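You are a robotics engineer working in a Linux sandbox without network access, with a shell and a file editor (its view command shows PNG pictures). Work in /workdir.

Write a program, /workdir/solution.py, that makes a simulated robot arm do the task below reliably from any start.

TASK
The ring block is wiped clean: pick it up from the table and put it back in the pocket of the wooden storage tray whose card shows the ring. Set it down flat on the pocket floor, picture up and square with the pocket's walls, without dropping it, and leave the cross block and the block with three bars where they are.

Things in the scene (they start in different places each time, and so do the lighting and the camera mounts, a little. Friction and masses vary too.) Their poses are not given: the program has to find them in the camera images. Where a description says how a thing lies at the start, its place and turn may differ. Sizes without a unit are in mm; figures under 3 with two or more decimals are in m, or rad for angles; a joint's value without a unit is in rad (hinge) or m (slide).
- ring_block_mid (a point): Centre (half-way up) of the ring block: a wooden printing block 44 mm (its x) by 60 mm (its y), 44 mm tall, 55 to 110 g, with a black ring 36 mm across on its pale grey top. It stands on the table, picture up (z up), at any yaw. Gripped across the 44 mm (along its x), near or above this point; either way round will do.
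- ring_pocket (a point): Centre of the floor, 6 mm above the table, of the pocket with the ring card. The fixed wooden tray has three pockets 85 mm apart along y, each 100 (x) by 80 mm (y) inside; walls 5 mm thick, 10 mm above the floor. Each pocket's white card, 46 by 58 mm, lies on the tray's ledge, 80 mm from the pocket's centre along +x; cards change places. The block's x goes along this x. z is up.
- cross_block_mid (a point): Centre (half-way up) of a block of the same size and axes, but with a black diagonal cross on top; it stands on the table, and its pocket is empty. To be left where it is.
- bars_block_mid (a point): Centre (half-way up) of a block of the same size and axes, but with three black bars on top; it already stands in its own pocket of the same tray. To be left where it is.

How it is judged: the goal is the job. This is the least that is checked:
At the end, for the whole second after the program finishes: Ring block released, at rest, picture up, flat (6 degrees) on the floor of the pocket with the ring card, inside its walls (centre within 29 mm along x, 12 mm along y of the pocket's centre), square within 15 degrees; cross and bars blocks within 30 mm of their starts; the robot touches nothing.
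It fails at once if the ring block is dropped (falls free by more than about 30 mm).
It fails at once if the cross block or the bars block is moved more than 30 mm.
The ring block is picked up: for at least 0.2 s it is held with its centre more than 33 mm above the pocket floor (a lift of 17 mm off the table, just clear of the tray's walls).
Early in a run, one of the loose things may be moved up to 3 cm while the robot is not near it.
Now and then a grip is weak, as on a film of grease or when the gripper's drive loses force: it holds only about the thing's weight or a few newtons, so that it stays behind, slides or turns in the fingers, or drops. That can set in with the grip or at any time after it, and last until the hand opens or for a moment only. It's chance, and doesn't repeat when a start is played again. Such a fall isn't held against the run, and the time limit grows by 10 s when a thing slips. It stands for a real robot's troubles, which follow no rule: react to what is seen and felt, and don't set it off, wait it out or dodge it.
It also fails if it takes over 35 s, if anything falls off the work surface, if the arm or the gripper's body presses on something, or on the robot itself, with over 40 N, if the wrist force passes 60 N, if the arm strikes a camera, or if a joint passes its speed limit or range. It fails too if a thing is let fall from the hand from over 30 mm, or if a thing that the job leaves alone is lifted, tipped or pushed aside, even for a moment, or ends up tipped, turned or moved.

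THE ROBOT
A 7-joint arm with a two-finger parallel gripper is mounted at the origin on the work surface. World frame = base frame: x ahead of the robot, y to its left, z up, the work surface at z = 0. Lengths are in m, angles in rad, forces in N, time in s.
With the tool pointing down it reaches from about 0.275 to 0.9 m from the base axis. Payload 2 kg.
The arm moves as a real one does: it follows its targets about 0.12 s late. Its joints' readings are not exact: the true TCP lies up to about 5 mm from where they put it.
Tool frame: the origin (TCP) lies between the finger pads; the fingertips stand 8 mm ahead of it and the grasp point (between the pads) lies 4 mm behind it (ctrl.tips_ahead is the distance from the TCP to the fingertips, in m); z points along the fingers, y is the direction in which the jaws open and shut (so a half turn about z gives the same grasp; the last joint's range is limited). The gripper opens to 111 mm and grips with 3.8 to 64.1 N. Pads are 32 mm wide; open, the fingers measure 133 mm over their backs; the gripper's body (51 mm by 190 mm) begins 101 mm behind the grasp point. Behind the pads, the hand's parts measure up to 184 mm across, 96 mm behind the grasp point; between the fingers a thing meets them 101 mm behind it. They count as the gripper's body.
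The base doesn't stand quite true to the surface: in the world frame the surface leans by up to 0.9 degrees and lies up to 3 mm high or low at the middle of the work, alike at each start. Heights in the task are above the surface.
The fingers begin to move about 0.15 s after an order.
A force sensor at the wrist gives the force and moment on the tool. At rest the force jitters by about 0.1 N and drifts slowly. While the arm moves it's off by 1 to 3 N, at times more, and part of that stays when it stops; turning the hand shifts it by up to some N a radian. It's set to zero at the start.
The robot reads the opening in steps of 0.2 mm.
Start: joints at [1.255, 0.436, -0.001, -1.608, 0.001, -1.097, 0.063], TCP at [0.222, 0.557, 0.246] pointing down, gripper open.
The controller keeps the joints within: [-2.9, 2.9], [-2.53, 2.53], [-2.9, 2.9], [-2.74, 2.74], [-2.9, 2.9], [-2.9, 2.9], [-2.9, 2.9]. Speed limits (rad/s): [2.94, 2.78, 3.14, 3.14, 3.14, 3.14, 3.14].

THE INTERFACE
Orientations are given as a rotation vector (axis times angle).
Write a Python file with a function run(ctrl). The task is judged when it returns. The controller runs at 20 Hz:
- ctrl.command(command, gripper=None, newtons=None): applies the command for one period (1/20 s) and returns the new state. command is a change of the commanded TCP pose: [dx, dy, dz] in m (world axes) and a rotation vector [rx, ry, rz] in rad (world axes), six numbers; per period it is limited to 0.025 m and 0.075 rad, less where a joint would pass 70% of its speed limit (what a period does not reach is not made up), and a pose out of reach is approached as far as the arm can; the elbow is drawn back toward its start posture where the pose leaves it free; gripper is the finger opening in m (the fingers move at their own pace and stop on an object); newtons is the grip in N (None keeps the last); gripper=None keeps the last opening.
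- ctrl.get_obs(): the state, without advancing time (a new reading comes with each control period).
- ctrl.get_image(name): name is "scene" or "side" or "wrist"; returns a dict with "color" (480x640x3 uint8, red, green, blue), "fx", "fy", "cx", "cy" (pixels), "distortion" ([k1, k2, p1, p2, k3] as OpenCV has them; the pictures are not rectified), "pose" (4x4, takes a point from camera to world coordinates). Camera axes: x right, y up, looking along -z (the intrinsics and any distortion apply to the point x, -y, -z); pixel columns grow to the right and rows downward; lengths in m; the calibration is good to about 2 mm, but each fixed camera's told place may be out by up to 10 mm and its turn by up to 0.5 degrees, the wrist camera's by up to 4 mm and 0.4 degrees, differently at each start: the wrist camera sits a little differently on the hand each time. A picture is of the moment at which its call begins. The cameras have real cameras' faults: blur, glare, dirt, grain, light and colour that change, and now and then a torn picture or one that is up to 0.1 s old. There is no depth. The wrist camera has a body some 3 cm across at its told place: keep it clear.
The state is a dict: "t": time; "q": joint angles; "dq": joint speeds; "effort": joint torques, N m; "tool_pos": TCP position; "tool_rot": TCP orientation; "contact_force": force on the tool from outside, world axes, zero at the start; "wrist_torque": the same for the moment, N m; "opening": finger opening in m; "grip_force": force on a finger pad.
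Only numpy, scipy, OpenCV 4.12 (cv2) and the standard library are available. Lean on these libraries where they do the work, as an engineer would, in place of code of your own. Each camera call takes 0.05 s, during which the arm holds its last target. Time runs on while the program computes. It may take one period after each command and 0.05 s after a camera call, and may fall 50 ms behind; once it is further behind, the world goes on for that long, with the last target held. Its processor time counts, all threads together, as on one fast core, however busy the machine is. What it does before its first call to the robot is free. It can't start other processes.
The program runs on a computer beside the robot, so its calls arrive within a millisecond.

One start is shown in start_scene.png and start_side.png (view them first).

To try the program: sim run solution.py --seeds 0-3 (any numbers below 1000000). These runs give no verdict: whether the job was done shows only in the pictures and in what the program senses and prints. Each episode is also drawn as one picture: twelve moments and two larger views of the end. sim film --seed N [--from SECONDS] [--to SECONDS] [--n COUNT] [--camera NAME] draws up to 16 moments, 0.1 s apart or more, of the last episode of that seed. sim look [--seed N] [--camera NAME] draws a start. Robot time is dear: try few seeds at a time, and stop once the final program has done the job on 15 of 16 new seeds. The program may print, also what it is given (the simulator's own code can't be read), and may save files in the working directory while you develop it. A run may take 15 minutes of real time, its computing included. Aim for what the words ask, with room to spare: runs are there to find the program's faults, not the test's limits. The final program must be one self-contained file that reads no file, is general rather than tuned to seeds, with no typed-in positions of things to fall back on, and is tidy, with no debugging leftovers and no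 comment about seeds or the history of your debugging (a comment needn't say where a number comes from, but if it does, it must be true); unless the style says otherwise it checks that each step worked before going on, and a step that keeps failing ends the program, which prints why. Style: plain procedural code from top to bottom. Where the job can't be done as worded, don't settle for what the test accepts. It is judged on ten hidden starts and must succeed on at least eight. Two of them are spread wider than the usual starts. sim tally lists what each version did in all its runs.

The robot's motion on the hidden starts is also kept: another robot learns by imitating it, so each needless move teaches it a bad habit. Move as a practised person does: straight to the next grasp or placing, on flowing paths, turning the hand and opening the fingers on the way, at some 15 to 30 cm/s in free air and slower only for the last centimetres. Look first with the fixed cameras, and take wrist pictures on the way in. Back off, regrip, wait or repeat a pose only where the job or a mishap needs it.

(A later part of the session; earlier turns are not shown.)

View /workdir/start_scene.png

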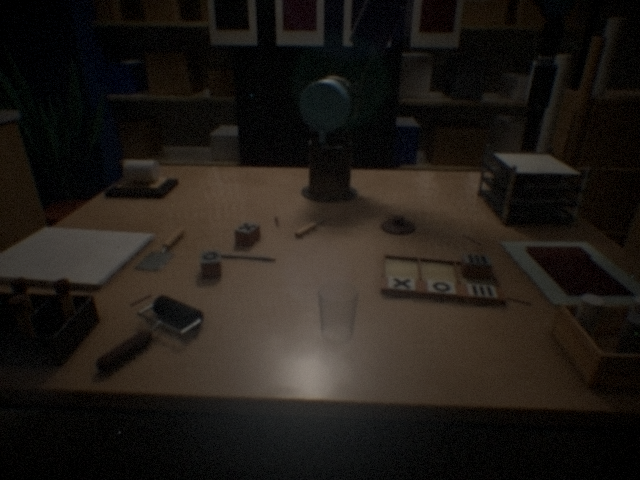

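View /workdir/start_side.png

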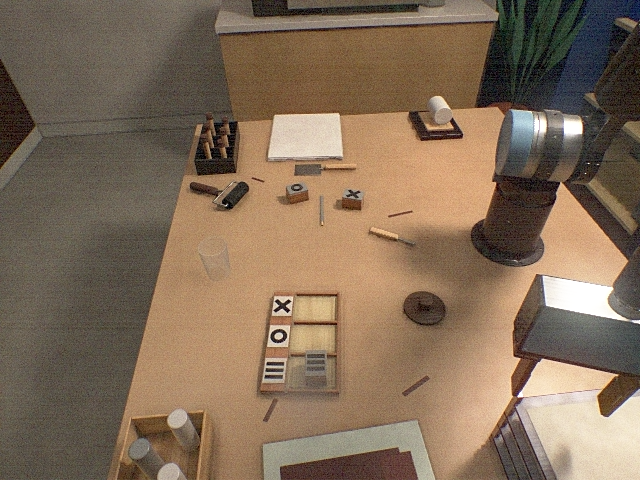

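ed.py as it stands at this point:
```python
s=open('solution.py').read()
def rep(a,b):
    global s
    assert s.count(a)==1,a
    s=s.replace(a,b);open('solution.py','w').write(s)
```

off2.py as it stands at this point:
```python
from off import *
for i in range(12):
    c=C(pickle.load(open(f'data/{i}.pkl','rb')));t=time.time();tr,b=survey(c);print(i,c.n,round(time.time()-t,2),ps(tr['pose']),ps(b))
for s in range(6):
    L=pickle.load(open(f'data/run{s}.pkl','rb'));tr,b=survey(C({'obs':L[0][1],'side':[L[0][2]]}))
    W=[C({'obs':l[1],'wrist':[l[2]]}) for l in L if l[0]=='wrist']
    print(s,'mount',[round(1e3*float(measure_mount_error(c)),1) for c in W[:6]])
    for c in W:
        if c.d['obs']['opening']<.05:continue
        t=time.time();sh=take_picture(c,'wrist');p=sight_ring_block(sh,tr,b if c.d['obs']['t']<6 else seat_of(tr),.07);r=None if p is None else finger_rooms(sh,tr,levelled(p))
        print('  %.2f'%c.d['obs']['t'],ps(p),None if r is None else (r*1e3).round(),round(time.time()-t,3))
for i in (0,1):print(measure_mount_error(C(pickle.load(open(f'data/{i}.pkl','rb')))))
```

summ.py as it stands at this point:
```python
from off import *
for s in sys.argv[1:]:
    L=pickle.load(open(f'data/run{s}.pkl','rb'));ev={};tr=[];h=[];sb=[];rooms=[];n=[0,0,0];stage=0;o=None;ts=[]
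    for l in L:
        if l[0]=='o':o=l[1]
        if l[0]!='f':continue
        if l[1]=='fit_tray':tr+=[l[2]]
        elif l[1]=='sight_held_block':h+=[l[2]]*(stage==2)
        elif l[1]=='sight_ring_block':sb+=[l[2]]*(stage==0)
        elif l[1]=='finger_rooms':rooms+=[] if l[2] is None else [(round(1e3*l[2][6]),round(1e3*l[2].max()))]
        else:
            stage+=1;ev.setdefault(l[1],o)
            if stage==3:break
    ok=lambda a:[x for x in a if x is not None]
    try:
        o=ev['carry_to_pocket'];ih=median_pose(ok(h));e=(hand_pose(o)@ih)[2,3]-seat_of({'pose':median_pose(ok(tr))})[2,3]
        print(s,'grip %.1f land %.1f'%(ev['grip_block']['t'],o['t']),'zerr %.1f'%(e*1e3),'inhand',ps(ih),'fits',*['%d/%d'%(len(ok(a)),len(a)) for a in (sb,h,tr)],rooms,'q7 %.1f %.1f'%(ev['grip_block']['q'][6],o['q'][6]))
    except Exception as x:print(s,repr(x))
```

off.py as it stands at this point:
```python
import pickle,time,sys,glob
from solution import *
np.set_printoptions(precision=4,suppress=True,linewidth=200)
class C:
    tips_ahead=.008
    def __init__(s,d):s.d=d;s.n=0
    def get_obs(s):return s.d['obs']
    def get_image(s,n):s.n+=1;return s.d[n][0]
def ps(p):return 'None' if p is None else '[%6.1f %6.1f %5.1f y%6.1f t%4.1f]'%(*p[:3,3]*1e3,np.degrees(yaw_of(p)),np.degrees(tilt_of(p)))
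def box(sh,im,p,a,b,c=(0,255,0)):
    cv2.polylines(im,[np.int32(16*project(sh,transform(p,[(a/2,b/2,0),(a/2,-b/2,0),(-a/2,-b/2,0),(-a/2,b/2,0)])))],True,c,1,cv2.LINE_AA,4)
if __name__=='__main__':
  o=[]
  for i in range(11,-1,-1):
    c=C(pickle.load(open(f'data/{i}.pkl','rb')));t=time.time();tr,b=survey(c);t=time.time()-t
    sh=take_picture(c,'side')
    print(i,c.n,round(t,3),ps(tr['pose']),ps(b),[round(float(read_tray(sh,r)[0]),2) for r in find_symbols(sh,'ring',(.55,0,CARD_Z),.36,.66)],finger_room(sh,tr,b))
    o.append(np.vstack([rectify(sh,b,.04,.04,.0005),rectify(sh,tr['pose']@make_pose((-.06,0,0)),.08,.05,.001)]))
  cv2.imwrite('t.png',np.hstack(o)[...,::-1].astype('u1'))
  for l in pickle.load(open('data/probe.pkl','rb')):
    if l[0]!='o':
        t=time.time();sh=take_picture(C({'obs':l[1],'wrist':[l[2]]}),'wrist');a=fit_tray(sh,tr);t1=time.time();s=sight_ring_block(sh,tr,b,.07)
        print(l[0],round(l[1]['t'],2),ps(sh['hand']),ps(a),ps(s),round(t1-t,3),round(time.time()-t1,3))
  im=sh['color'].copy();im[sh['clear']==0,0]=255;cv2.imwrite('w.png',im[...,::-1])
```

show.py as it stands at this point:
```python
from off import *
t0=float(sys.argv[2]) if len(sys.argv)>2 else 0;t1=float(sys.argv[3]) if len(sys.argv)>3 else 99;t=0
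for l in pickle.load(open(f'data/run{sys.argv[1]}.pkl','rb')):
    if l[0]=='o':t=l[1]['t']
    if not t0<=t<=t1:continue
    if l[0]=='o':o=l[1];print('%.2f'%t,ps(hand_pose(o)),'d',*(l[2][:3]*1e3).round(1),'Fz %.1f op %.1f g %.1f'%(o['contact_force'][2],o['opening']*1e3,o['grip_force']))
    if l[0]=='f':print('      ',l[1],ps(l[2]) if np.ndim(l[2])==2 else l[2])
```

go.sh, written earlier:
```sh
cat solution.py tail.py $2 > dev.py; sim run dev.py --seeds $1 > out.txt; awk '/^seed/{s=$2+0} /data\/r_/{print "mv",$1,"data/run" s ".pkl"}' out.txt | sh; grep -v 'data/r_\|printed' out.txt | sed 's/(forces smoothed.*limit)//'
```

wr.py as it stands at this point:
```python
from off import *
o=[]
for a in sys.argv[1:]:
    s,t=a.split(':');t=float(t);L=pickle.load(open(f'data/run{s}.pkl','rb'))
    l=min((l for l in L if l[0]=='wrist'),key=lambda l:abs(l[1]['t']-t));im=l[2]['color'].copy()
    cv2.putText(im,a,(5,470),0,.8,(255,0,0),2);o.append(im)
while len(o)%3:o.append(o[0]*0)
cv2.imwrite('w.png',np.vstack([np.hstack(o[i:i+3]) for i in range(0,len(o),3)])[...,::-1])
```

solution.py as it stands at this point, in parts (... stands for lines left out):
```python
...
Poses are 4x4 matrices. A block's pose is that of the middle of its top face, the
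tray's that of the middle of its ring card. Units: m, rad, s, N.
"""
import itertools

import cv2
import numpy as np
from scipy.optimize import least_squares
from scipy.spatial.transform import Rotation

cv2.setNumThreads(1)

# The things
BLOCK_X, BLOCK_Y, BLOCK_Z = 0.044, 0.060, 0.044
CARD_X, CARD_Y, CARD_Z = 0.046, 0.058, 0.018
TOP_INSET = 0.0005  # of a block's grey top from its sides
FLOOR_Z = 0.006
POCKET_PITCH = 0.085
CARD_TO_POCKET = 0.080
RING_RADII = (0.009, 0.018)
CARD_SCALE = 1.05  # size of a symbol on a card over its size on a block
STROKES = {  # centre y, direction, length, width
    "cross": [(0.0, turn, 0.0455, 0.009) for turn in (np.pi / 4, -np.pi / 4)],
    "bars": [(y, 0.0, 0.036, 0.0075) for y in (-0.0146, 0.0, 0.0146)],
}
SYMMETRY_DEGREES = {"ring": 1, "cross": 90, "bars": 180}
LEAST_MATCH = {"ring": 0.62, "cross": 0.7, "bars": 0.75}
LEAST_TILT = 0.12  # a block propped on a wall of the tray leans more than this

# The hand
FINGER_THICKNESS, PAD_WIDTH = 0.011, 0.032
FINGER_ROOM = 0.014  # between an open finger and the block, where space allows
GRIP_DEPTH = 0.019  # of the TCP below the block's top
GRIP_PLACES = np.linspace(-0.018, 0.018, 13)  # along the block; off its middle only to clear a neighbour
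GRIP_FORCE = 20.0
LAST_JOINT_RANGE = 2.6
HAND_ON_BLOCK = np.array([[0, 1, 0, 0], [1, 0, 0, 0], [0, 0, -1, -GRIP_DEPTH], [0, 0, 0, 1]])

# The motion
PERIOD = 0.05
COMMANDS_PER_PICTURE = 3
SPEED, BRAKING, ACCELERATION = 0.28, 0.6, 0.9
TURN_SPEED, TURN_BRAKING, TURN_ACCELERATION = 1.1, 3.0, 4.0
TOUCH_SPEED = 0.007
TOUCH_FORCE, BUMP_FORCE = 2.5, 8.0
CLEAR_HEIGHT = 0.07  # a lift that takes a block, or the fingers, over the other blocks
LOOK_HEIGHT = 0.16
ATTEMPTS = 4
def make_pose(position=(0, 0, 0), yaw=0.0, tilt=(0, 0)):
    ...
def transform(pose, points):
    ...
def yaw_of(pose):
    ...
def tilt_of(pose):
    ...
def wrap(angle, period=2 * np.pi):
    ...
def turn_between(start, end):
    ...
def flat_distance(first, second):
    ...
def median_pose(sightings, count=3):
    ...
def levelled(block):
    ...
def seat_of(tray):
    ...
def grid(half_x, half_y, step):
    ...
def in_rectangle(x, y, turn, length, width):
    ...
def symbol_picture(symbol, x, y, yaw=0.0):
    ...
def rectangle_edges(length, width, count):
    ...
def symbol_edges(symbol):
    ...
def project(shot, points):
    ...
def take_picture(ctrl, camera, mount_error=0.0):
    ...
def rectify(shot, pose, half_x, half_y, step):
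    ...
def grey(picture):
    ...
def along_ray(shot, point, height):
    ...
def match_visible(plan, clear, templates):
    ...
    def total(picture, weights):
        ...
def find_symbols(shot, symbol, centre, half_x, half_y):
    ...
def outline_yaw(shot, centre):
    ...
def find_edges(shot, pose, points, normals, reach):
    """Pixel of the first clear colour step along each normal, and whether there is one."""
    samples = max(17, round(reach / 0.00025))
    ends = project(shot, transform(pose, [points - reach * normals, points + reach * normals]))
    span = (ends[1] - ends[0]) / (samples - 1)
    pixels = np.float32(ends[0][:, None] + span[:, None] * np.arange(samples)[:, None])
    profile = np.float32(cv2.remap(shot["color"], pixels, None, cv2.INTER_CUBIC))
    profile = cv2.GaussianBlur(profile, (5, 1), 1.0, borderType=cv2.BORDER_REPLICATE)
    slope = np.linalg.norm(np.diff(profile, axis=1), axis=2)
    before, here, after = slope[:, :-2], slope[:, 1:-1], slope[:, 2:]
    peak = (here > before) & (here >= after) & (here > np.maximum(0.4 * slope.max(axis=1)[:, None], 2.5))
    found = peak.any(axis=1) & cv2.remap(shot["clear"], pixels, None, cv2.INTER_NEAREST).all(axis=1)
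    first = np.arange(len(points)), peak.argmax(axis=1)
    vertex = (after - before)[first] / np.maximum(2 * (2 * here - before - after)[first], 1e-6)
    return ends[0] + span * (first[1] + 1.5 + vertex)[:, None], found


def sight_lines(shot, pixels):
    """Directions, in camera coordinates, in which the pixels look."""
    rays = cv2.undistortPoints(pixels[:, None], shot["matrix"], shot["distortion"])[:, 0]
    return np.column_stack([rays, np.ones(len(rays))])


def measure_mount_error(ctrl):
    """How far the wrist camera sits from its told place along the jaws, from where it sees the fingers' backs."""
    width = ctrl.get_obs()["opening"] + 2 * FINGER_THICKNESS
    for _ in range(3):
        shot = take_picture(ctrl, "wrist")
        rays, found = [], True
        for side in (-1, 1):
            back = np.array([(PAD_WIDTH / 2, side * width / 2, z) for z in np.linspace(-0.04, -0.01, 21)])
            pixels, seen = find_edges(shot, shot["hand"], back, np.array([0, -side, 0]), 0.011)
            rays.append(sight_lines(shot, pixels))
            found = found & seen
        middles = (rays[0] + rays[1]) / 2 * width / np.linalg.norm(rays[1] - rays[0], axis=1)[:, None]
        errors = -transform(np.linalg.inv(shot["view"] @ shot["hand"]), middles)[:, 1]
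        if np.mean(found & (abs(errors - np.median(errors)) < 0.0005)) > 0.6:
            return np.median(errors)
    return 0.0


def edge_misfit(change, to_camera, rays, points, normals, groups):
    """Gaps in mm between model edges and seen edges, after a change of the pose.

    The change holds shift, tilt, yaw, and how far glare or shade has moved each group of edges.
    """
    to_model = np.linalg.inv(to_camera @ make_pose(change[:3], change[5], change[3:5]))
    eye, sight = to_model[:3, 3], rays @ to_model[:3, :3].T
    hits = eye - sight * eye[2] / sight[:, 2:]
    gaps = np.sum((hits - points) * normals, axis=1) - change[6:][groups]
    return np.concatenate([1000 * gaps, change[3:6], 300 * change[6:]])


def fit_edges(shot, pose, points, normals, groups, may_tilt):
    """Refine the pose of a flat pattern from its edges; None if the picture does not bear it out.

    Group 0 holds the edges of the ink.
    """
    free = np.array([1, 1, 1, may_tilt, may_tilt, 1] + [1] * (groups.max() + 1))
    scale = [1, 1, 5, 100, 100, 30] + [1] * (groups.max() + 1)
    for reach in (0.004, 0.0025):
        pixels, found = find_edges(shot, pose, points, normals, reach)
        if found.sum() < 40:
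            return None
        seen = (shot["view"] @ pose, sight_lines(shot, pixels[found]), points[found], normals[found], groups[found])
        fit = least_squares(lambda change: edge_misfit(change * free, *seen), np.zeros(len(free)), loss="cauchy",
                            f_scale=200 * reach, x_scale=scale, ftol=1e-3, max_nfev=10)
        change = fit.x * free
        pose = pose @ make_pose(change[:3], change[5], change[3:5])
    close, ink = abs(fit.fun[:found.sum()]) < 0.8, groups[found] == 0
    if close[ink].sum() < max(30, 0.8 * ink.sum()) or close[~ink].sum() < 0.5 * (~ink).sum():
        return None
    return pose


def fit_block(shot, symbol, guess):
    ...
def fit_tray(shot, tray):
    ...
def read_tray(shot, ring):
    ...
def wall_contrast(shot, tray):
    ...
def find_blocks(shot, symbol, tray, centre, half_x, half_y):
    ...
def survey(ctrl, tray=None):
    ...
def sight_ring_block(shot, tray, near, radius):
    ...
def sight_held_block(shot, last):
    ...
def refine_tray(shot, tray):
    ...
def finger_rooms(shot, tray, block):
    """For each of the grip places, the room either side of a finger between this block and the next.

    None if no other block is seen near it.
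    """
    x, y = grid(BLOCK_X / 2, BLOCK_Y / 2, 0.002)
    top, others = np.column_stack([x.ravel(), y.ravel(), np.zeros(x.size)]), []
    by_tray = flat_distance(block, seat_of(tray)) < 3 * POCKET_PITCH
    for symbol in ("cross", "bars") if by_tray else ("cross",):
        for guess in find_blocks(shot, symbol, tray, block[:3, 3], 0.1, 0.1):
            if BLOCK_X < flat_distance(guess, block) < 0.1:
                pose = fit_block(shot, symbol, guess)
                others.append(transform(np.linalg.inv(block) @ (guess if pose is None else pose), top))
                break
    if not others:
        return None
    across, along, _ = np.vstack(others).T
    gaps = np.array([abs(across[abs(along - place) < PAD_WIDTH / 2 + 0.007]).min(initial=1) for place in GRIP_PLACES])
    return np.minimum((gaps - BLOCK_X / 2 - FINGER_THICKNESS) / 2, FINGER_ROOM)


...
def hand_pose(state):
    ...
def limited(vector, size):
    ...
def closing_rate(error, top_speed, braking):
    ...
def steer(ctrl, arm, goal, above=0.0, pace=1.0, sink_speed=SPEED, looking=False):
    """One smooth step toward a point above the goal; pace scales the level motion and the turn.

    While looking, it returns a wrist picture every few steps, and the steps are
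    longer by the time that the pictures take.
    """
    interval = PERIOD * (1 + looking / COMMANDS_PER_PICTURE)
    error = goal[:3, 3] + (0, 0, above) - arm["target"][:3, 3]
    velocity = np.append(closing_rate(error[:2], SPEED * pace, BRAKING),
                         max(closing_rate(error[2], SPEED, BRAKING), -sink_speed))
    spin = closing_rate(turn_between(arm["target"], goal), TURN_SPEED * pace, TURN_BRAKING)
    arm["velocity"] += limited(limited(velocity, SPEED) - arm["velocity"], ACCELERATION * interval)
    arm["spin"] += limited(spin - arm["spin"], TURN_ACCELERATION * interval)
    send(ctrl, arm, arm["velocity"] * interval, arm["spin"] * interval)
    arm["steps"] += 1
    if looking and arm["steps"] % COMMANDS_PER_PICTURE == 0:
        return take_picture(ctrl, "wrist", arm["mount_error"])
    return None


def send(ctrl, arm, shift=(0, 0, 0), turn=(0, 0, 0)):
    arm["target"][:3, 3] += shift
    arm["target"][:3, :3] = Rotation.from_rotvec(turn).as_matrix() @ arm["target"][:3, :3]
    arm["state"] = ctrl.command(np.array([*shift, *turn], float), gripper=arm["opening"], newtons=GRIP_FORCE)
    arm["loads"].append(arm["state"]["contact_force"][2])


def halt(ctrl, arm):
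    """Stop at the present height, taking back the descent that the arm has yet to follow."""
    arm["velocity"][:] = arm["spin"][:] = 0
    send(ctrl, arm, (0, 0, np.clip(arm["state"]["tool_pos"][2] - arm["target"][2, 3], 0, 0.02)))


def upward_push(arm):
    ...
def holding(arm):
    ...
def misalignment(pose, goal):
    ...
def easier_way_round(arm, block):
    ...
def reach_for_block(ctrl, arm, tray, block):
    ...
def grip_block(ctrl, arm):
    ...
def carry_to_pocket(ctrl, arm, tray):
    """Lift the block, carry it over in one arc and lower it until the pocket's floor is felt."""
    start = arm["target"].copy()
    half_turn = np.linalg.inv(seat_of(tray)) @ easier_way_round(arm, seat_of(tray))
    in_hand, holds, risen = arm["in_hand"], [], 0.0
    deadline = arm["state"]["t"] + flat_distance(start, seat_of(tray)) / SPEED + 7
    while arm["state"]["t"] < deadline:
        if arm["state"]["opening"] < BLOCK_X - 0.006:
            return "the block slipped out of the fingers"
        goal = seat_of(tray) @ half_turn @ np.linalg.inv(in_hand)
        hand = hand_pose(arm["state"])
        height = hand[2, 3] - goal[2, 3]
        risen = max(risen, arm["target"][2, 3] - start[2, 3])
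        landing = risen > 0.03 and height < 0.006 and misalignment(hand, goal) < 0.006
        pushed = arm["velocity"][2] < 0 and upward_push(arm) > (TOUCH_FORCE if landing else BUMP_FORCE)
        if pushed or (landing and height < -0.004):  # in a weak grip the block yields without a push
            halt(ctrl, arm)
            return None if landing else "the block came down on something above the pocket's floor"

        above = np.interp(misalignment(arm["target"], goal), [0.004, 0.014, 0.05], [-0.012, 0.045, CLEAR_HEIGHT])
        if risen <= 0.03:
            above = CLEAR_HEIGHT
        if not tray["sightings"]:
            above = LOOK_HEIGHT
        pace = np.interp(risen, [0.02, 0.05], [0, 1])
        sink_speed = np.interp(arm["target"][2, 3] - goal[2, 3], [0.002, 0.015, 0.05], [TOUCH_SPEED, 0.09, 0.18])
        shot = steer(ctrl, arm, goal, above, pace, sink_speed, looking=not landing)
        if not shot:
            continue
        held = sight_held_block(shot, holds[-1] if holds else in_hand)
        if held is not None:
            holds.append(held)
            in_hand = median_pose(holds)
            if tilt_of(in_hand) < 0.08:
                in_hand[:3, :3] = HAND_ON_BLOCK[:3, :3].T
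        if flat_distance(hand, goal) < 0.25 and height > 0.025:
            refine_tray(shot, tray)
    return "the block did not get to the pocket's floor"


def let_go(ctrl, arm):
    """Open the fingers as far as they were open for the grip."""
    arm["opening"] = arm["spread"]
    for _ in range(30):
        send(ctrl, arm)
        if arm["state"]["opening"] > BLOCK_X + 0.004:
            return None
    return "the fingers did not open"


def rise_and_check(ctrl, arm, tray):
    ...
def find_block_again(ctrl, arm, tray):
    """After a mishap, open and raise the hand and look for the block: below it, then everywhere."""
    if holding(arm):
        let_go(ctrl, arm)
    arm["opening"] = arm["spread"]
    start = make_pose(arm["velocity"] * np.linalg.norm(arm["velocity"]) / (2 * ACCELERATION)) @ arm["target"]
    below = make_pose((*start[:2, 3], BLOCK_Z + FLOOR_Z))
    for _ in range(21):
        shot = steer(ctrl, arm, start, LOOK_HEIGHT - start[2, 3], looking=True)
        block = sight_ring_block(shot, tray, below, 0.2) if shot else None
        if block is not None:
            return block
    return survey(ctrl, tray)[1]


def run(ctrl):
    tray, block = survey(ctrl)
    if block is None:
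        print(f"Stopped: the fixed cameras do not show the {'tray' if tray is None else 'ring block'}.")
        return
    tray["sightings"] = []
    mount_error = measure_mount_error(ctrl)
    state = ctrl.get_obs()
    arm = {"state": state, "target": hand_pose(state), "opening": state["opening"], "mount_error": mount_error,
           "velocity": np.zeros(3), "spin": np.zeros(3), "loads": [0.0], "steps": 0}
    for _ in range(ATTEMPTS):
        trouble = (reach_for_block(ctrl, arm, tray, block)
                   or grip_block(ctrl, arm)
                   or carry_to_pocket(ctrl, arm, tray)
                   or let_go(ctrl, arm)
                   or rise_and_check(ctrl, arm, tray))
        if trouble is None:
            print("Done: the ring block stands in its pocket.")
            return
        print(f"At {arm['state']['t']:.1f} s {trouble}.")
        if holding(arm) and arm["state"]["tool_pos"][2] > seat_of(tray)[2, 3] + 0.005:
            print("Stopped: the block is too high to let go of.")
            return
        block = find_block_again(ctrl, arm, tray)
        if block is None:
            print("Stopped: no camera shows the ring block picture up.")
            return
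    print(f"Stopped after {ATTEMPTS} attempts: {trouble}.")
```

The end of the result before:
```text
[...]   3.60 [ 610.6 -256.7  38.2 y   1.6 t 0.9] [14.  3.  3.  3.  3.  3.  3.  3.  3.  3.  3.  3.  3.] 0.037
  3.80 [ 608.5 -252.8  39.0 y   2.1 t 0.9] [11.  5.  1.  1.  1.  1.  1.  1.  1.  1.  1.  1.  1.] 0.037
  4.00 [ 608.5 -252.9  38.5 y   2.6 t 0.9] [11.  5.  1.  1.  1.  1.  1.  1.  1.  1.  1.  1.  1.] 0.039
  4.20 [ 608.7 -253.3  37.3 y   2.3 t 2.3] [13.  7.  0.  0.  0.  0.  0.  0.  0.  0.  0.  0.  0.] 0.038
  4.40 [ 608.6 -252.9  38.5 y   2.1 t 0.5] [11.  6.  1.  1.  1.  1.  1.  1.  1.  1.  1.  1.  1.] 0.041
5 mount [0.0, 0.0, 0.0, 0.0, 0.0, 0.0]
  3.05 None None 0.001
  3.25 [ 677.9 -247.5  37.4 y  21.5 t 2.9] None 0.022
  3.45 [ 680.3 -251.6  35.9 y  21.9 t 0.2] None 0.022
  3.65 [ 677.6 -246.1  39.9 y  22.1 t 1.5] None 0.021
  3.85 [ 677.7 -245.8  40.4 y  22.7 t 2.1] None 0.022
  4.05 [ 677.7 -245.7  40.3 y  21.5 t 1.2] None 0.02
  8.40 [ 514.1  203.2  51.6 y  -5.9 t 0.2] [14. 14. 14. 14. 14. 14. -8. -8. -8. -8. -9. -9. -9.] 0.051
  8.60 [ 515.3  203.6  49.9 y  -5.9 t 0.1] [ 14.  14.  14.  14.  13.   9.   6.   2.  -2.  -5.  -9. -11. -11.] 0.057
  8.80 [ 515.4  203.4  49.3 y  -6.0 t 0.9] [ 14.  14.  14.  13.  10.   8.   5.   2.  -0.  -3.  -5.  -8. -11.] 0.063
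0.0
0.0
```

```bash
cd /workdir; python3 - <<'E'
from ed import rep
rep('''        rays, found = [], True
''','''        shot["clear"][:] = 1
        rays, found = [], True
''')
rep('''            if BLOCK_X < flat_distance(guess, block) < 0.1:
                pose = fit_block(shot, symbol, guess)
                others.append(transform(np.linalg.inv(block) @ (guess if pose is None else pose), top))
''','''            pose = fit_block(shot, symbol, guess) if BLOCK_X < flat_distance(guess, block) < 0.1 else None
            if pose is not None:
                others.append(transform(np.linalg.inv(block) @ pose, top))
''')
rep("max(30, 0.8 * ink.sum())","max(24, 0.8 * ink.sum())")
rep("np.linspace(-0.018, 0.018, 13)","np.linspace(-0.024, 0.024, 17)")
rep('''        pushed = arm["velocity"][2] < 0 and upward_push(arm) > (TOUCH_FORCE if landing else BUMP_FORCE)
''','''        pushed = arm["velocity"][2] < 0 and upward_push(arm) > np.interp(height, [0.002, 0.01], [TOUCH_FORCE, BUMP_FORCE])
''')
rep("2.5, 8.0","1.5, 8.0")
E
sed -i 's/l\[2\]\[6\]/l[2][8]/' summ.py
OMP_NUM_THREADS=1 python3 off2.py | tail -n +13 | grep -v None
```

```text
0 mount [0.0, 0.0, -1.4, -1.4, -1.4, -1.4]
  7.45 [ 470.4  124.7  51.7 y -12.7 t 1.2] [14. 14. 14. 14. 14. 14. 14. 14. 14. 14. 14. 14. 14. 14. 14. 14. 14.] 0.041
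  7.65 [ 470.4  124.6  51.6 y -12.5 t 0.7] [14. 14. 14. 14. 14. 14. 14. 14. 14. 14. 14. 14. 14. 14. 14. 14. 14.] 0.041
  7.85 [ 470.3  124.7  52.0 y -12.2 t 0.8] [14. 14. 14. 14. 14. 14. 14. 14. 14. 14. 14. 14. 14. 14. 14. 14. 14.] 0.054
  8.05 [ 470.3  124.5  51.8 y -12.8 t 1.9] [14. 14. 14. 14. 14. 14. 14. 14. 14. 14. 14. 14. 14. 14. 14. 14. 14.] 0.039
1 mount [2.4, 0.0, 0.0, 0.0, 0.0, 0.0]
  3.60 [ 555.9 -192.8  45.2 y -41.6 t 2.3] [12. 12. 12. 12. 12. 12. 12. 12. 12. 12. 12. 12. 12. 13. 14. 14. 14.] 0.031
  9.45 [ 455.1  132.9  51.9 y   9.9 t 0.1] [14. 14. 14. 14. 14. 14. 14. 14. 14. 14. 14. 14. 14. 14. 14. 14. 14.] 0.037
  9.65 [ 455.3  132.5  51.1 y   9.8 t 0.4] [14. 14. 14. 14. 14. 14. 14. 14. 14. 14. 14. 14. 14. 14. 14. 14. 14.] 0.036
  9.85 [ 455.3  132.6  52.0 y  10.0 t 0.5] [14. 14. 14. 14. 14. 14. 14. 14. 14. 14. 14. 14. 14. 14. 14. 14. 14.] 0.046
  10.05 [ 455.4  132.5  51.8 y  10.1 t 1.5] [14. 14. 14. 14. 14. 14. 14. 14. 14. 14. 14. 14. 14. 14. 14. 14. 14.] 0.047
2 mount [-1.0, 0.0, 0.0, 4.0, 0.0, -3.5]
3 mount [-0.2, -0.2, -0.2, -0.2, -0.2, -0.2]
4 mount [-0.3, -0.2, -0.3, 0.0, 0.0, -0.3]
  3.80 [ 608.5 -252.8  39.0 y   2.1 t 0.9] [14. 14. 11.  5.  1.  1.  1.  1.  1.  1.  1.  1.  1.  1.  1.  1.  1.] 0.035
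  4.00 [ 608.5 -252.9  38.5 y   2.6 t 0.9] [14. 14. 11.  5.  1.  1.  1.  1.  1.  1.  1.  1.  1.  1.  1.  1.  1.] 0.035
  4.20 [ 608.7 -253.3  37.3 y   2.3 t 2.3] [14. 14. 13.  7.  0.  0.  0.  0.  0.  0.  0.  0.  0.  0.  0.  0.  0.] 0.033
  4.40 [ 608.6 -252.9  38.5 y   2.1 t 0.5] [14. 14. 11.  6.  1.  1.  1.  1.  1.  1.  1.  1.  1.  1.  1.  1.  1.] 0.036
5 mount [-0.9, 5.0, -0.9, -0.9, -0.9, -0.9]
  8.40 [ 514.1  203.2  51.6 y  -5.9 t 0.2] [14. 14. 14. 14. 14. 14. 14. 14. 14. 14. 14. 14. 14. 14. 14. 14. 14.] 0.065
  8.60 [ 515.3  203.6  49.9 y  -5.9 t 0.1] [14. 14. 14. 14. 14. 14. 14. 14. 14. 14. 14. 14. 14. 14. 14. 14. 14.] 0.07
  8.80 [ 515.4  203.4  49.3 y  -6.0 t 0.9] [14. 14. 14. 14. 14. 14. 14. 14. 14. 14. 14. 14. 14. 14. 14. 14. 14.] 0.067
0.0
0.0
```

```bash
cd /workdir; python3 - <<'E'
from ed import rep
import ed
s=ed.s
rep(s[s.index('def sight_lines'):s.index('def edge_misfit')],'''def measure_mount_error(ctrl):
    """How far the wrist camera sits from its told place along the jaws, from where it sees the dark fingers."""
    width = ctrl.get_obs()["opening"] + 2 * FINGER_THICKNESS
    shot = take_picture(ctrl, "wrist")
    step, slack, backs = 0.00025, 0.012, []
    for side in (-1, 1):
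        flank = shot["hand"] @ make_pose((PAD_WIDTH / 2, side * width / 2, -0.02), tilt=(0, np.pi / 2))
        profile = np.median(grey(rectify(shot, flank, 0.012, slack, step)[0]), axis=1)
        backs.append(side * width / 2 - slack + step * np.argmax(side * gaussian_filter1d(profile, 2, order=1)))
    eye = transform(np.linalg.inv(shot["hand"]), shot["eye"])[1]
    error = (eye - np.mean(backs)) * width / np.ptp(backs) - eye
    return error if abs(error) < 0.006 else 0.0


''')
rep('''        seen = (shot["view"] @ pose, sight_lines(shot, pixels[found]), points[found], normals[found], groups[found])
''','''        rays = cv2.undistortPoints(pixels[found, None], shot["matrix"], shot["distortion"])
        rays = cv2.convertPointsToHomogeneous(rays)[:, 0]
        seen = (shot["view"] @ pose, rays, points[found], normals[found], groups[found])
''')
rep("from scipy.optimize","from scipy.ndimage import gaussian_filter1d\nfrom scipy.optimize")
rep("samples = max(17, round(reach / 0.00025))","samples = 17")
E
OMP_NUM_THREADS=1 python3 off2.py | grep -v '\[ *[0-9]*\.[0-9] .* y\|None'; sh go.sh 1,2,4; python3 summ.py 1 2 4
```

```text
0 mount [4.6, 4.0, 2.3, 2.4, 2.8, 2.7]
1 mount [1.9, 3.6, 2.6, 1.4, 4.7, 1.4]
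2 mount [4.7, 1.4, 1.4, 2.8, 3.6, 3.5]
3 mount [4.5, 0.4, 2.7, 5.3, 5.2, 4.2]
4 mount [3.9, 2.5, 4.6, 1.9, 2.5, 5.0]
5 mount [4.4, 0.2, 5.4, 5.1, 2.3, 5.2]
0.004504618659730088
0.003022550053351291
seed 1: ran (9.46 s, 0.06 s of it while the program computed)
  peaks : {'wrist_N': 10.95, 'joint_speed': 0.28}
    Block off the pocket's centre by 0.7, -1.3 mm, skew 0.4 deg, tilt 1.0 deg.
    Done: the ring block stands in its pocket.
seed 2: ran (9.65 s, 0.05 s of it while the program computed)
  peaks : {'wrist_N': 12.16, 'joint_speed': 0.27}
    Block off the pocket's centre by 0.3, 0.0 mm, skew -0.4 deg, tilt 0.3 deg.
    Done: the ring block stands in its pocket.
seed 4: ran (10.76 s, 0.06 s of it while the program computed)
  peaks : {'wrist_N': 11.12, 'joint_speed': 0.42}
    Block off the pocket's centre by 0.1, 0.3 mm, skew 1.4 deg, tilt 0.9 deg.
    Done: the ring block stands in its pocket.
seed 1 drawn, picture: /workdir/pics/film_22_1.png
seed 2 drawn, picture: /workdir/pics/film_22_2.png
seed 4 drawn, picture: /workdir/pics/film_22_4.png
3 run
1 grip 4.5 land 7.3 zerr 0.4 inhand [   2.1    0.3 -16.6 y  89.1 t 1.0] fits 5/6 11/11 9/13 [(10, 14)] q7 -1.3 -1.4
2 grip 4.3 land 7.5 zerr -1.8 inhand [   0.0    2.6 -18.4 y  90.0 t 0.7] fits 6/6 11/12 12/12 [] q7 -1.0 -0.9
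4 grip 5.0 land 8.6 zerr -1.5 inhand [  18.4    3.5 -17.6 y  89.3 t 1.5] fits 6/8 14/14 6/7 [(1, 14), (0, 14), (1, 14)] q7 -2.0 -1.2
```

```bash
cd /workdir; python3 - <<'E'
from ed import rep
rep('''    step, slack, backs =''','''    shot["clear"][:] = 1
    step, slack, backs =''')
E
cat > mnt.py <<'E'
from off import *
for s in sys.argv[1:]:
    L=pickle.load(open(f'data/run{s}.pkl','rb'))
    W=[C({'obs':l[1],'wrist':[l[2]]}) for l in L if l[0]=='wrist']
    print(s,'mount',[round(1e3*float(measure_mount_error(c)),1) for c in W[:8]])
E
python3 mnt.py 0 1 2 3 4 5; sim tally
```

```text
0 mount [-1.4, -1.4, -1.4, -1.4, -1.4, -1.4, -1.4, -1.7]
1 mount [2.4, 2.4, 2.4, 2.4, -4.1, 2.4, 2.4, 2.4]
2 mount [-0.7, -1.0, -1.0, -1.6, -1.4, -1.0, -1.0, -1.0]
3 mount [-0.3, -0.3, 2.7, -0.3, -0.3, -0.3, 0.0, -0.6]
4 mount [-0.4, -0.3, -0.3, -0.2, -1.3, -1.2, -0.3, -0.2]
5 mount [-1.1, -1.1, -0.9, -0.9, -0.9, -0.9, -1.2, -1.2]
version 1, grab.py: 2 runs, on seeds 0-1; peak wrist force 0 N, highest fall 0 mm, largest shift of a thing to be left alone 0 mm
version 2, grab.py: 10 runs, on seeds 2-11; peak wrist force 0 N, highest fall 0 mm, largest shift of a thing to be left alone 0 mm
version 3, probe.py: 1 runs, on seeds 0; peak wrist force 2 N, highest fall 0 mm, largest shift of a thing to be left alone 0 mm
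version 4, dev.py: 1 runs, on seeds 0; peak wrist force 41 N, highest fall 0 mm, largest shift of a thing to be left alone 0 mm
version 5, dev.py: 5 runs, on seeds 1-5; peak wrist force 62 N, highest fall 0 mm, largest shift of a thing to be left alone 3 mm
version 6, dev.py: 3 runs, on seeds 1-2,4; peak wrist force 12 N, highest fall 0 mm, largest shift of a thing to be left alone 0 mm
The program as it stands hasn't run.
```

```bash
cd /workdir; sh go.sh 6-13 | grep -v drawn; python3 summ.py 6 7 8 9 10 11 12 13; sim tally | tail -2
```

```text
seed 6: ran (9.95 s, 0.05 s of it while the program computed)
  peaks : {'wrist_N': 13.55, 'joint_speed': 0.43}
    Block off the pocket's centre by 0.4, 0.9 mm, skew 0.4 deg, tilt 0.5 deg.
    Done: the ring block stands in its pocket.
seed 7: ran (11.2 s, 0.05 s of it while the program computed)
  peaks : {'wrist_N': 5.67, 'joint_speed': 0.56}
    Block off the pocket's centre by 0.4, 0.5 mm, skew 0.2 deg, tilt 0.2 deg.
    Done: the ring block stands in its pocket.
seed 8: ran (10.95 s, 0.05 s of it while the program computed)
  peaks : {'wrist_N': 8.62, 'joint_speed': 0.29}
    Block off the pocket's centre by 0.8, 0.1 mm, skew -0.1 deg, tilt 0.2 deg.
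    Done: the ring block stands in its pocket.
seed 9: ran (9.76 s, 0.06 s of it while the program computed)
  peaks : {'wrist_N': 6.44, 'joint_speed': 0.57}
    Block off the pocket's centre by 0.5, 0.0 mm, skew -0.6 deg, tilt 1.1 deg.
    Done: the ring block stands in its pocket.
seed 10: ran (9.96 s, 0.06 s of it while the program computed)
  peaks : {'wrist_N': 20.45, 'joint_speed': 0.39}
    Block off the pocket's centre by 0.4, -0.3 mm, skew 0.2 deg, tilt 0.9 deg.
    Done: the ring block stands in its pocket.
seed 11: ran (10.8 s)
  peaks : {'wrist_N': 11.62, 'joint_speed': 0.34}
    Block off the pocket's centre by 0.6, -0.8 mm, skew -0.1 deg, tilt 1.0 deg.
    Done: the ring block stands in its pocket.
seed 12: ran (9.46 s, 0.06 s of it while the program computed)
  peaks : {'wrist_N': 11.66, 'joint_speed': 0.27}
    Block off the pocket's centre by 0.4, -0.0 mm, skew 0.2 deg, tilt 0.3 deg.
    Done: the ring block stands in its pocket.
seed 13: ran (9.82 s, 0.07 s of it while the program computed)
  peaks : {'wrist_N': 3.09, 'joint_speed': 0.57}
    Block off the pocket's centre by 0.4, -0.1 mm, skew 0.5 deg, tilt 0.8 deg.
    Done: the ring block stands in its pocket.
8 run
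6 grip 4.5 land 7.8 zerr -1.6 inhand [   0.7   -0.7 -11.8 y  89.6 t 1.2] fits 5/6 13/13 9/12 [] q7 -2.4 -1.1
7 grip 4.9 land 9.0 zerr -0.8 inhand [   0.3   -0.5 -18.0 y  89.8 t 0.8] fits 6/6 17/17 6/6 [] q7 0.2 2.1
8 grip 4.9 land 8.8 zerr -2.2 inhand [  -0.3   -0.3 -17.2 y  89.5 t 0.8] fits 6/6 15/15 6/14 [] q7 -0.7 -1.2
9 grip 4.5 land 7.6 zerr -0.8 inhand [   0.0   -0.6 -18.6 y  90.2 t 1.0] fits 7/7 10/12 6/11 [] q7 -0.2 1.4
10 grip 4.7 land 7.8 zerr -0.6 inhand [   0.1   -0.7 -17.5 y  90.9 t 0.7] fits 5/7 12/12 6/7 [] q7 -2.5 -1.8
11 grip 4.9 land 8.7 zerr -0.6 inhand [  -0.0   -0.5 -17.7 y  90.2 t 1.0] fits 3/6 15/15 6/6 [] q7 -1.5 -1.1
12 grip 4.5 land 7.3 zerr -0.7 inhand [   0.5   -0.5 -18.6 y  89.5 t 0.7] fits 5/5 11/11 5/12 [] q7 -0.4 -1.0
13 grip 4.8 land 7.7 zerr -0.9 inhand [   0.0   -0.4 -17.1 y  89.6 t 0.6] fits 7/7 12/12 6/7 [] q7 0.2 1.6
version 7, dev.py: 8 runs, on seeds 6-13; peak wrist force 20 N, highest fall 0 mm, largest shift of a thing to be left alone 0 mm
The program as it stands hasn't run.
```

```bash
cd /workdir; python3 - <<'E'
from ed import rep
rep('''    arm["loads"].append(arm["state"]["contact_force"][2])
''','''    arm["loads"].append(arm["state"]["contact_force"][2])

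    # A lead over the hand that the latest commands cannot explain was cut off by the controller: forget it.
    arm["moves"].append(np.abs([*shift, *turn]))
    recent, hand = np.sum(arm["moves"][-6:], axis=0), hand_pose(arm["state"])
    allowed = recent + 0.1 * recent[:3].sum() + np.repeat([0.002, 0.01], 3)
    lead = np.append(arm["target"][:3, 3] - hand[:3, 3], turn_between(hand, arm["target"])).clip(-allowed, allowed)
    arm["target"][:3, 3] = hand[:3, 3] + lead[:3]
    arm["target"][:3, :3] = Rotation.from_rotvec(lead[3:]).as_matrix() @ hand[:3, :3]
''')
rep('''turn=(0, 0, 0)):
''','''turn=(0, 0, 0)):
    """Command one period, keeping track of the controller's target pose."""
''')
rep('"loads": [0.0], ','"loads": [0.0], "moves": [], ')
rep('''    arm["velocity"] += limited(''','''    swing = np.cross(arm["target"][:3, 3], arm["velocity"])[2] / np.sum(arm["target"][:2, 3] ** 2)
    spin[2] = np.clip(spin[2], swing - LAST_JOINT_SPEED, swing + LAST_JOINT_SPEED)
    arm["velocity"] += limited(''')
rep("LAST_JOINT_RANGE = 2.6","LAST_JOINT_RANGE, LAST_JOINT_SPEED = 2.6, 1.55")
rep('''def let_go(ctrl, arm):
    """Open the fingers as far as they were open for the grip."""
    arm["opening"] = arm["spread"]
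''','''def let_go(ctrl, arm, opening=BLOCK_X + 2 * FINGER_ROOM):
    """Open the fingers, and check that they have come off the block."""
    arm["opening"] = opening
''')
rep('''        let_go(ctrl, arm)
''','''        let_go(ctrl, arm, arm["spread"])
''')
rep("in_hand = median_pose(holds)",'in_hand = arm["in_hand"] = median_pose(holds)')
rep('''arm["state"]["tool_pos"][2] > seat_of(tray)[2, 3] + 0.005''','''(hand_pose(arm["state"]) @ arm["in_hand"])[2, 3] > seat_of(tray)[2, 3] + 0.018''')
rep('''        pushed = arm["velocity"][2] < 0 and upward_push(arm) > np.interp(height, [0.002, 0.01], [TOUCH_FORCE, BUMP_FORCE])
''','''        least_push = np.interp(height, [0.002, 0.01], [TOUCH_FORCE, BUMP_FORCE])
        pushed = arm["velocity"][2] < 0 and upward_push(arm) > least_push
''')
E
cat > fa.py <<'E'
_st={'done':False}
def _fault(w,g,n):
    if g==0 and not _st['done']:
        if w.c.get_obs()['tool_pos'][2]>0.045:_st['done']=True
        return 0.047,n
    return g,n
E
for v in "b 0.0,0.02" "c -0.036,0.0"; do set -- $v; cat > f$1.py <<E
_seat=seat_of;_carry=carry_to_pocket;_n=[0]
def carry_to_pocket(ctrl,arm,tray):
    global seat_of
    x,y=$2
    if not _n[0]: seat_of=lambda t:_seat(t)@make_pose((x,-y*np.sign(t['cards']['bars']),0.010))
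    _n[0]+=1;r=_carry(ctrl,arm,tray);seat_of=_seat;return r
E
done
sh go.sh 14 fa.py; sh go.sh 15 fb.py; sh go.sh 16 fc.py
```

```text
seed 14: ran (12.5 s)
  peaks : {'wrist_N': 10.02, 'joint_speed': 0.54}
    At 5.0 s the block slipped out of the fingers.
    Block off the pocket's centre by 0.6, -0.0 mm, skew 0.2 deg, tilt 0.4 deg.
    Done: the ring block stands in its pocket.
seed 14 drawn, picture: /workdir/pics/film_31_14.png
1 run
seed 15: ran (14.55 s, 0.05 s of it while the program computed)
  peaks : {'wrist_N': 12.67, 'joint_speed': 0.49}
    Block off the pocket's centre by 0.4, -12.1 mm, skew 1.1 deg, tilt 11.0 deg.
    At 8.0 s the block does not stand flat and square in its pocket.
    Block off the pocket's centre by -0.1, 1.1 mm, skew 0.0 deg, tilt 0.3 deg.
    Done: the ring block stands in its pocket.
seed 15 drawn, picture: /workdir/pics/film_32_15.png
1 run
seed 16: ran (16.0 s)
  peaks : {'wrist_N': 12.71, 'joint_speed': 0.35}
    Block off the pocket's centre by -24.6, 0.0 mm, skew -0.1 deg, tilt 15.4 deg.
    At 9.2 s the block does not stand flat and square in its pocket.
    Block off the pocket's centre by 0.7, 0.4 mm, skew -0.0 deg, tilt 2.3 deg.
    Done: the ring block stands in its pocket.
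seed 16 drawn, picture: /workdir/pics/film_33_16.png
1 run
```

View /workdir/pics/film_33_16.png

```bash
cd /workdir; cat > plot.py <<'E'
from off import *
o=[]
for s in sys.argv[1:]:
    O=[l[1] for l in pickle.load(open(f'data/run{s}.pkl','rb')) if l[0]=='o'];t=np.array([x['t'] for x in O]);P=np.array([x['tool_pos'] for x in O])
    yaw=np.unwrap([yaw_of(hand_pose(x)) for x in O]);v=np.linalg.norm(np.diff(P,axis=0),axis=1)/np.diff(t)
    im=np.full((260,1800,3),255,'u1');pl=lambda x,y,c:cv2.polylines(im,[np.int32(np.c_[x,y])],False,c,1,cv2.LINE_AA)
    pl(400+P[:,1]*900,250-P[:,2]*900,(0,0,0));pl(950+t[1:]*55,250-v*600,(0,0,255));pl(950+t*55,250-P[:,2]*900,(255,0,0));pl(950+t*55,150-yaw*40,(0,150,0))
    cv2.putText(im,s,(5,25),0,.8,0,2);o.append(im)
cv2.imwrite('t.png',np.vstack(o))
E
python3 plot.py 4 7 11 13 14 16; python3 show.py 14 4.6 7.3 | grep -v '^  '|awk 'NR%2'
```

View /workdir/t.png

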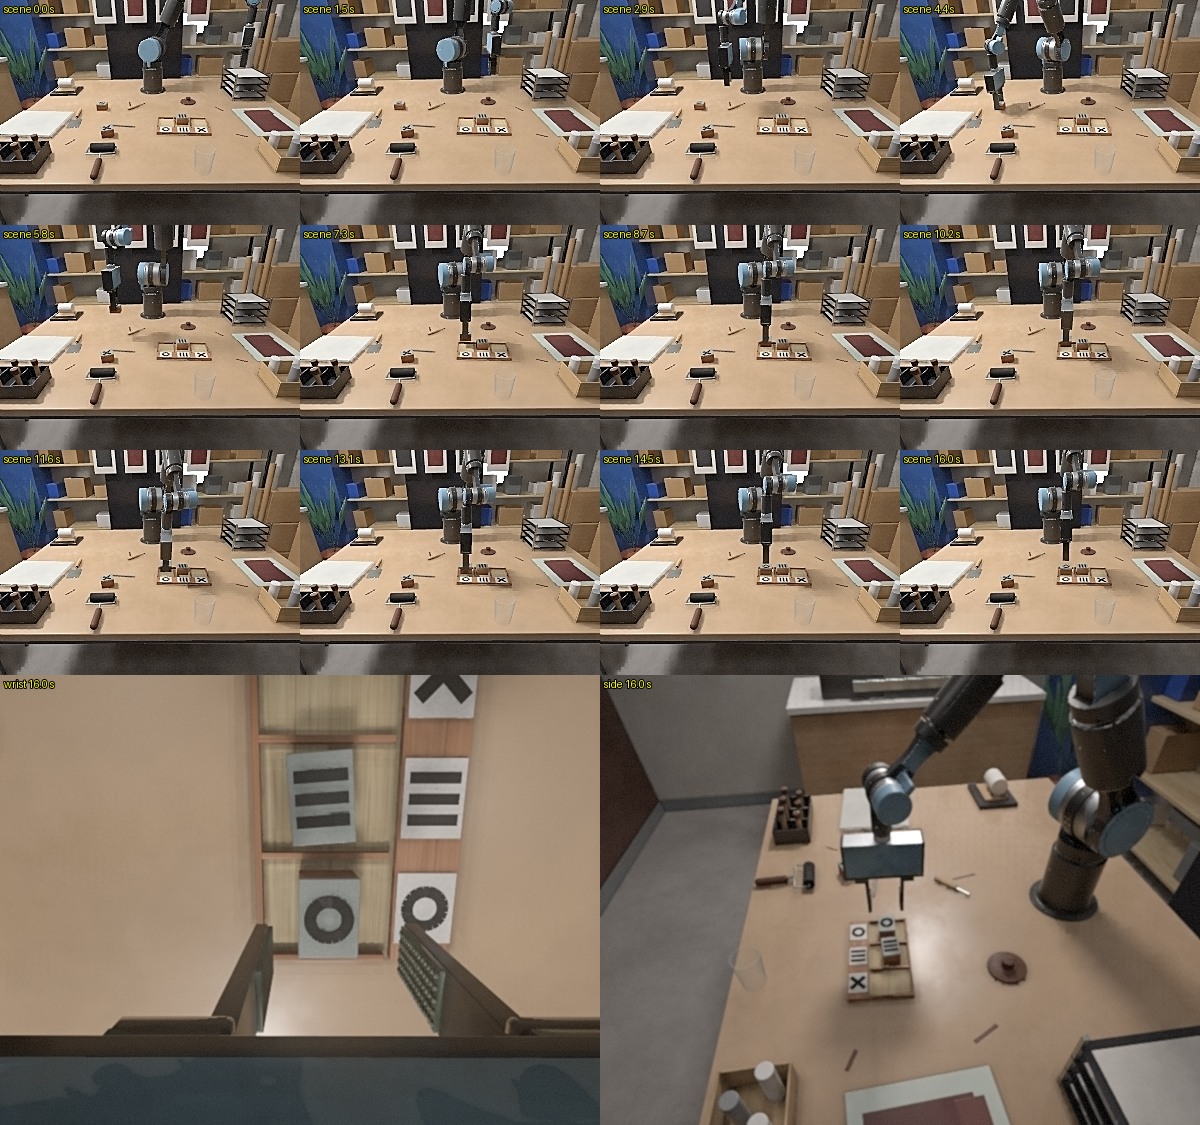

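```text
4.60 [ 646.7  -86.5  34.0 y -17.3 t 0.1] d 0.0 0.0 12.0 Fz 0.0 op 47.0 g 0.0
4.70 [ 645.9  -86.3  47.8 y -17.6 t 0.2] d -2.9 5.7 13.0 Fz -2.2 op 47.0 g 0.0
4.85 [ 644.9  -79.2  81.3 y -20.2 t 0.3] d -6.2 12.3 10.1 Fz 0.5 op 47.0 g 0.0
5.00 [ 630.8  -52.3 106.3 y -28.1 t 0.4] d -8.0 15.8 5.8 Fz 0.8 op 40.8 g 0.0
5.10 [ 621.5  -29.8 115.5 y -34.0 t 0.5] d -6.9 13.8 7.3 Fz 0.3 op 15.5 g 0.0
5.25 [ 603.0    6.5 128.2 y -41.0 t 0.2] d -3.4 6.7 7.5 Fz -0.5 op 8.2 g 0.0
5.40 [ 594.4   25.5 145.6 y -44.0 t 0.4] d 0.2 -0.4 6.7 Fz 0.2 op 47.6 g 0.0
5.50 [ 593.4   25.0 154.9 y -43.1 t 0.4] d 3.5 -7.0 3.7 Fz -0.4 op 68.3 g 0.0
5.65 [ 599.9   11.5 165.1 y -38.1 t 0.5] d 6.3 -12.6 -1.2 Fz -0.2 op 71.8 g 0.0
5.80 [ 615.3  -17.1 164.2 y -29.3 t 0.6] d 7.1 -14.0 -8.8 Fz 0.8 op 72.0 g 0.0
5.90 [ 623.8  -38.0 155.2 y -25.0 t 0.5] d 5.0 -10.0 -9.5 Fz -0.3 op 72.0 g 0.0
6.05 [ 635.1  -65.2 130.8 y -20.7 t 0.2] d 3.2 -6.4 -10.7 Fz 0.2 op 72.0 g 0.0
6.20 [ 643.6  -80.7 106.0 y -18.5 t 0.2] d 1.7 -3.2 -9.9 Fz -1.3 op 72.0 g 0.0
6.30 [ 646.4  -84.7  91.6 y -18.1 t 0.2] d 0.6 -1.1 -9.4 Fz 0.4 op 72.0 g 0.0
6.45 [ 647.9  -85.9  67.3 y -17.8 t 0.0] d 0.1 -0.2 -6.0 Fz -0.5 op 72.0 g 0.0
6.60 [ 648.5  -85.7  51.5 y -17.6 t 0.1] d -0.1 -0.0 -6.0 Fz -0.6 op 72.0 g 0.0
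6.70 [ 648.8  -85.8  44.4 y -17.6 t 0.1] d -0.0 -0.0 -3.7 Fz 0.5 op 72.0 g 0.0
6.80 [ 648.9  -86.0  36.5 y -17.5 t 0.2] d -0.0 -0.0 -2.0 Fz -0.8 op 72.0 g 0.0
6.90 [ 648.1  -86.1  30.2 y -17.5 t 0.0] d -0.0 -0.0 -0.9 Fz -0.8 op 72.0 g 0.0
7.00 [ 648.0  -86.4  27.5 y -17.5 t 0.0] d 0.0 0.0 0.0 Fz -0.1 op 72.0 g 0.0
7.10 [ 648.2  -86.5  27.1 y -17.5 t 0.1] d 0.0 0.0 0.0 Fz 0.1 op 65.7 g 0.0
7.20 [ 648.2  -86.5  26.9 y -17.5 t 0.0] d 0.0 0.0 0.0 Fz 0.4 op 44.0 g 20.0
7.30 [ 648.1  -86.4  27.0 y -17.5 t 0.0] d 0.0 0.0 4.0 Fz -0.9 op 44.0 g 20.0
```

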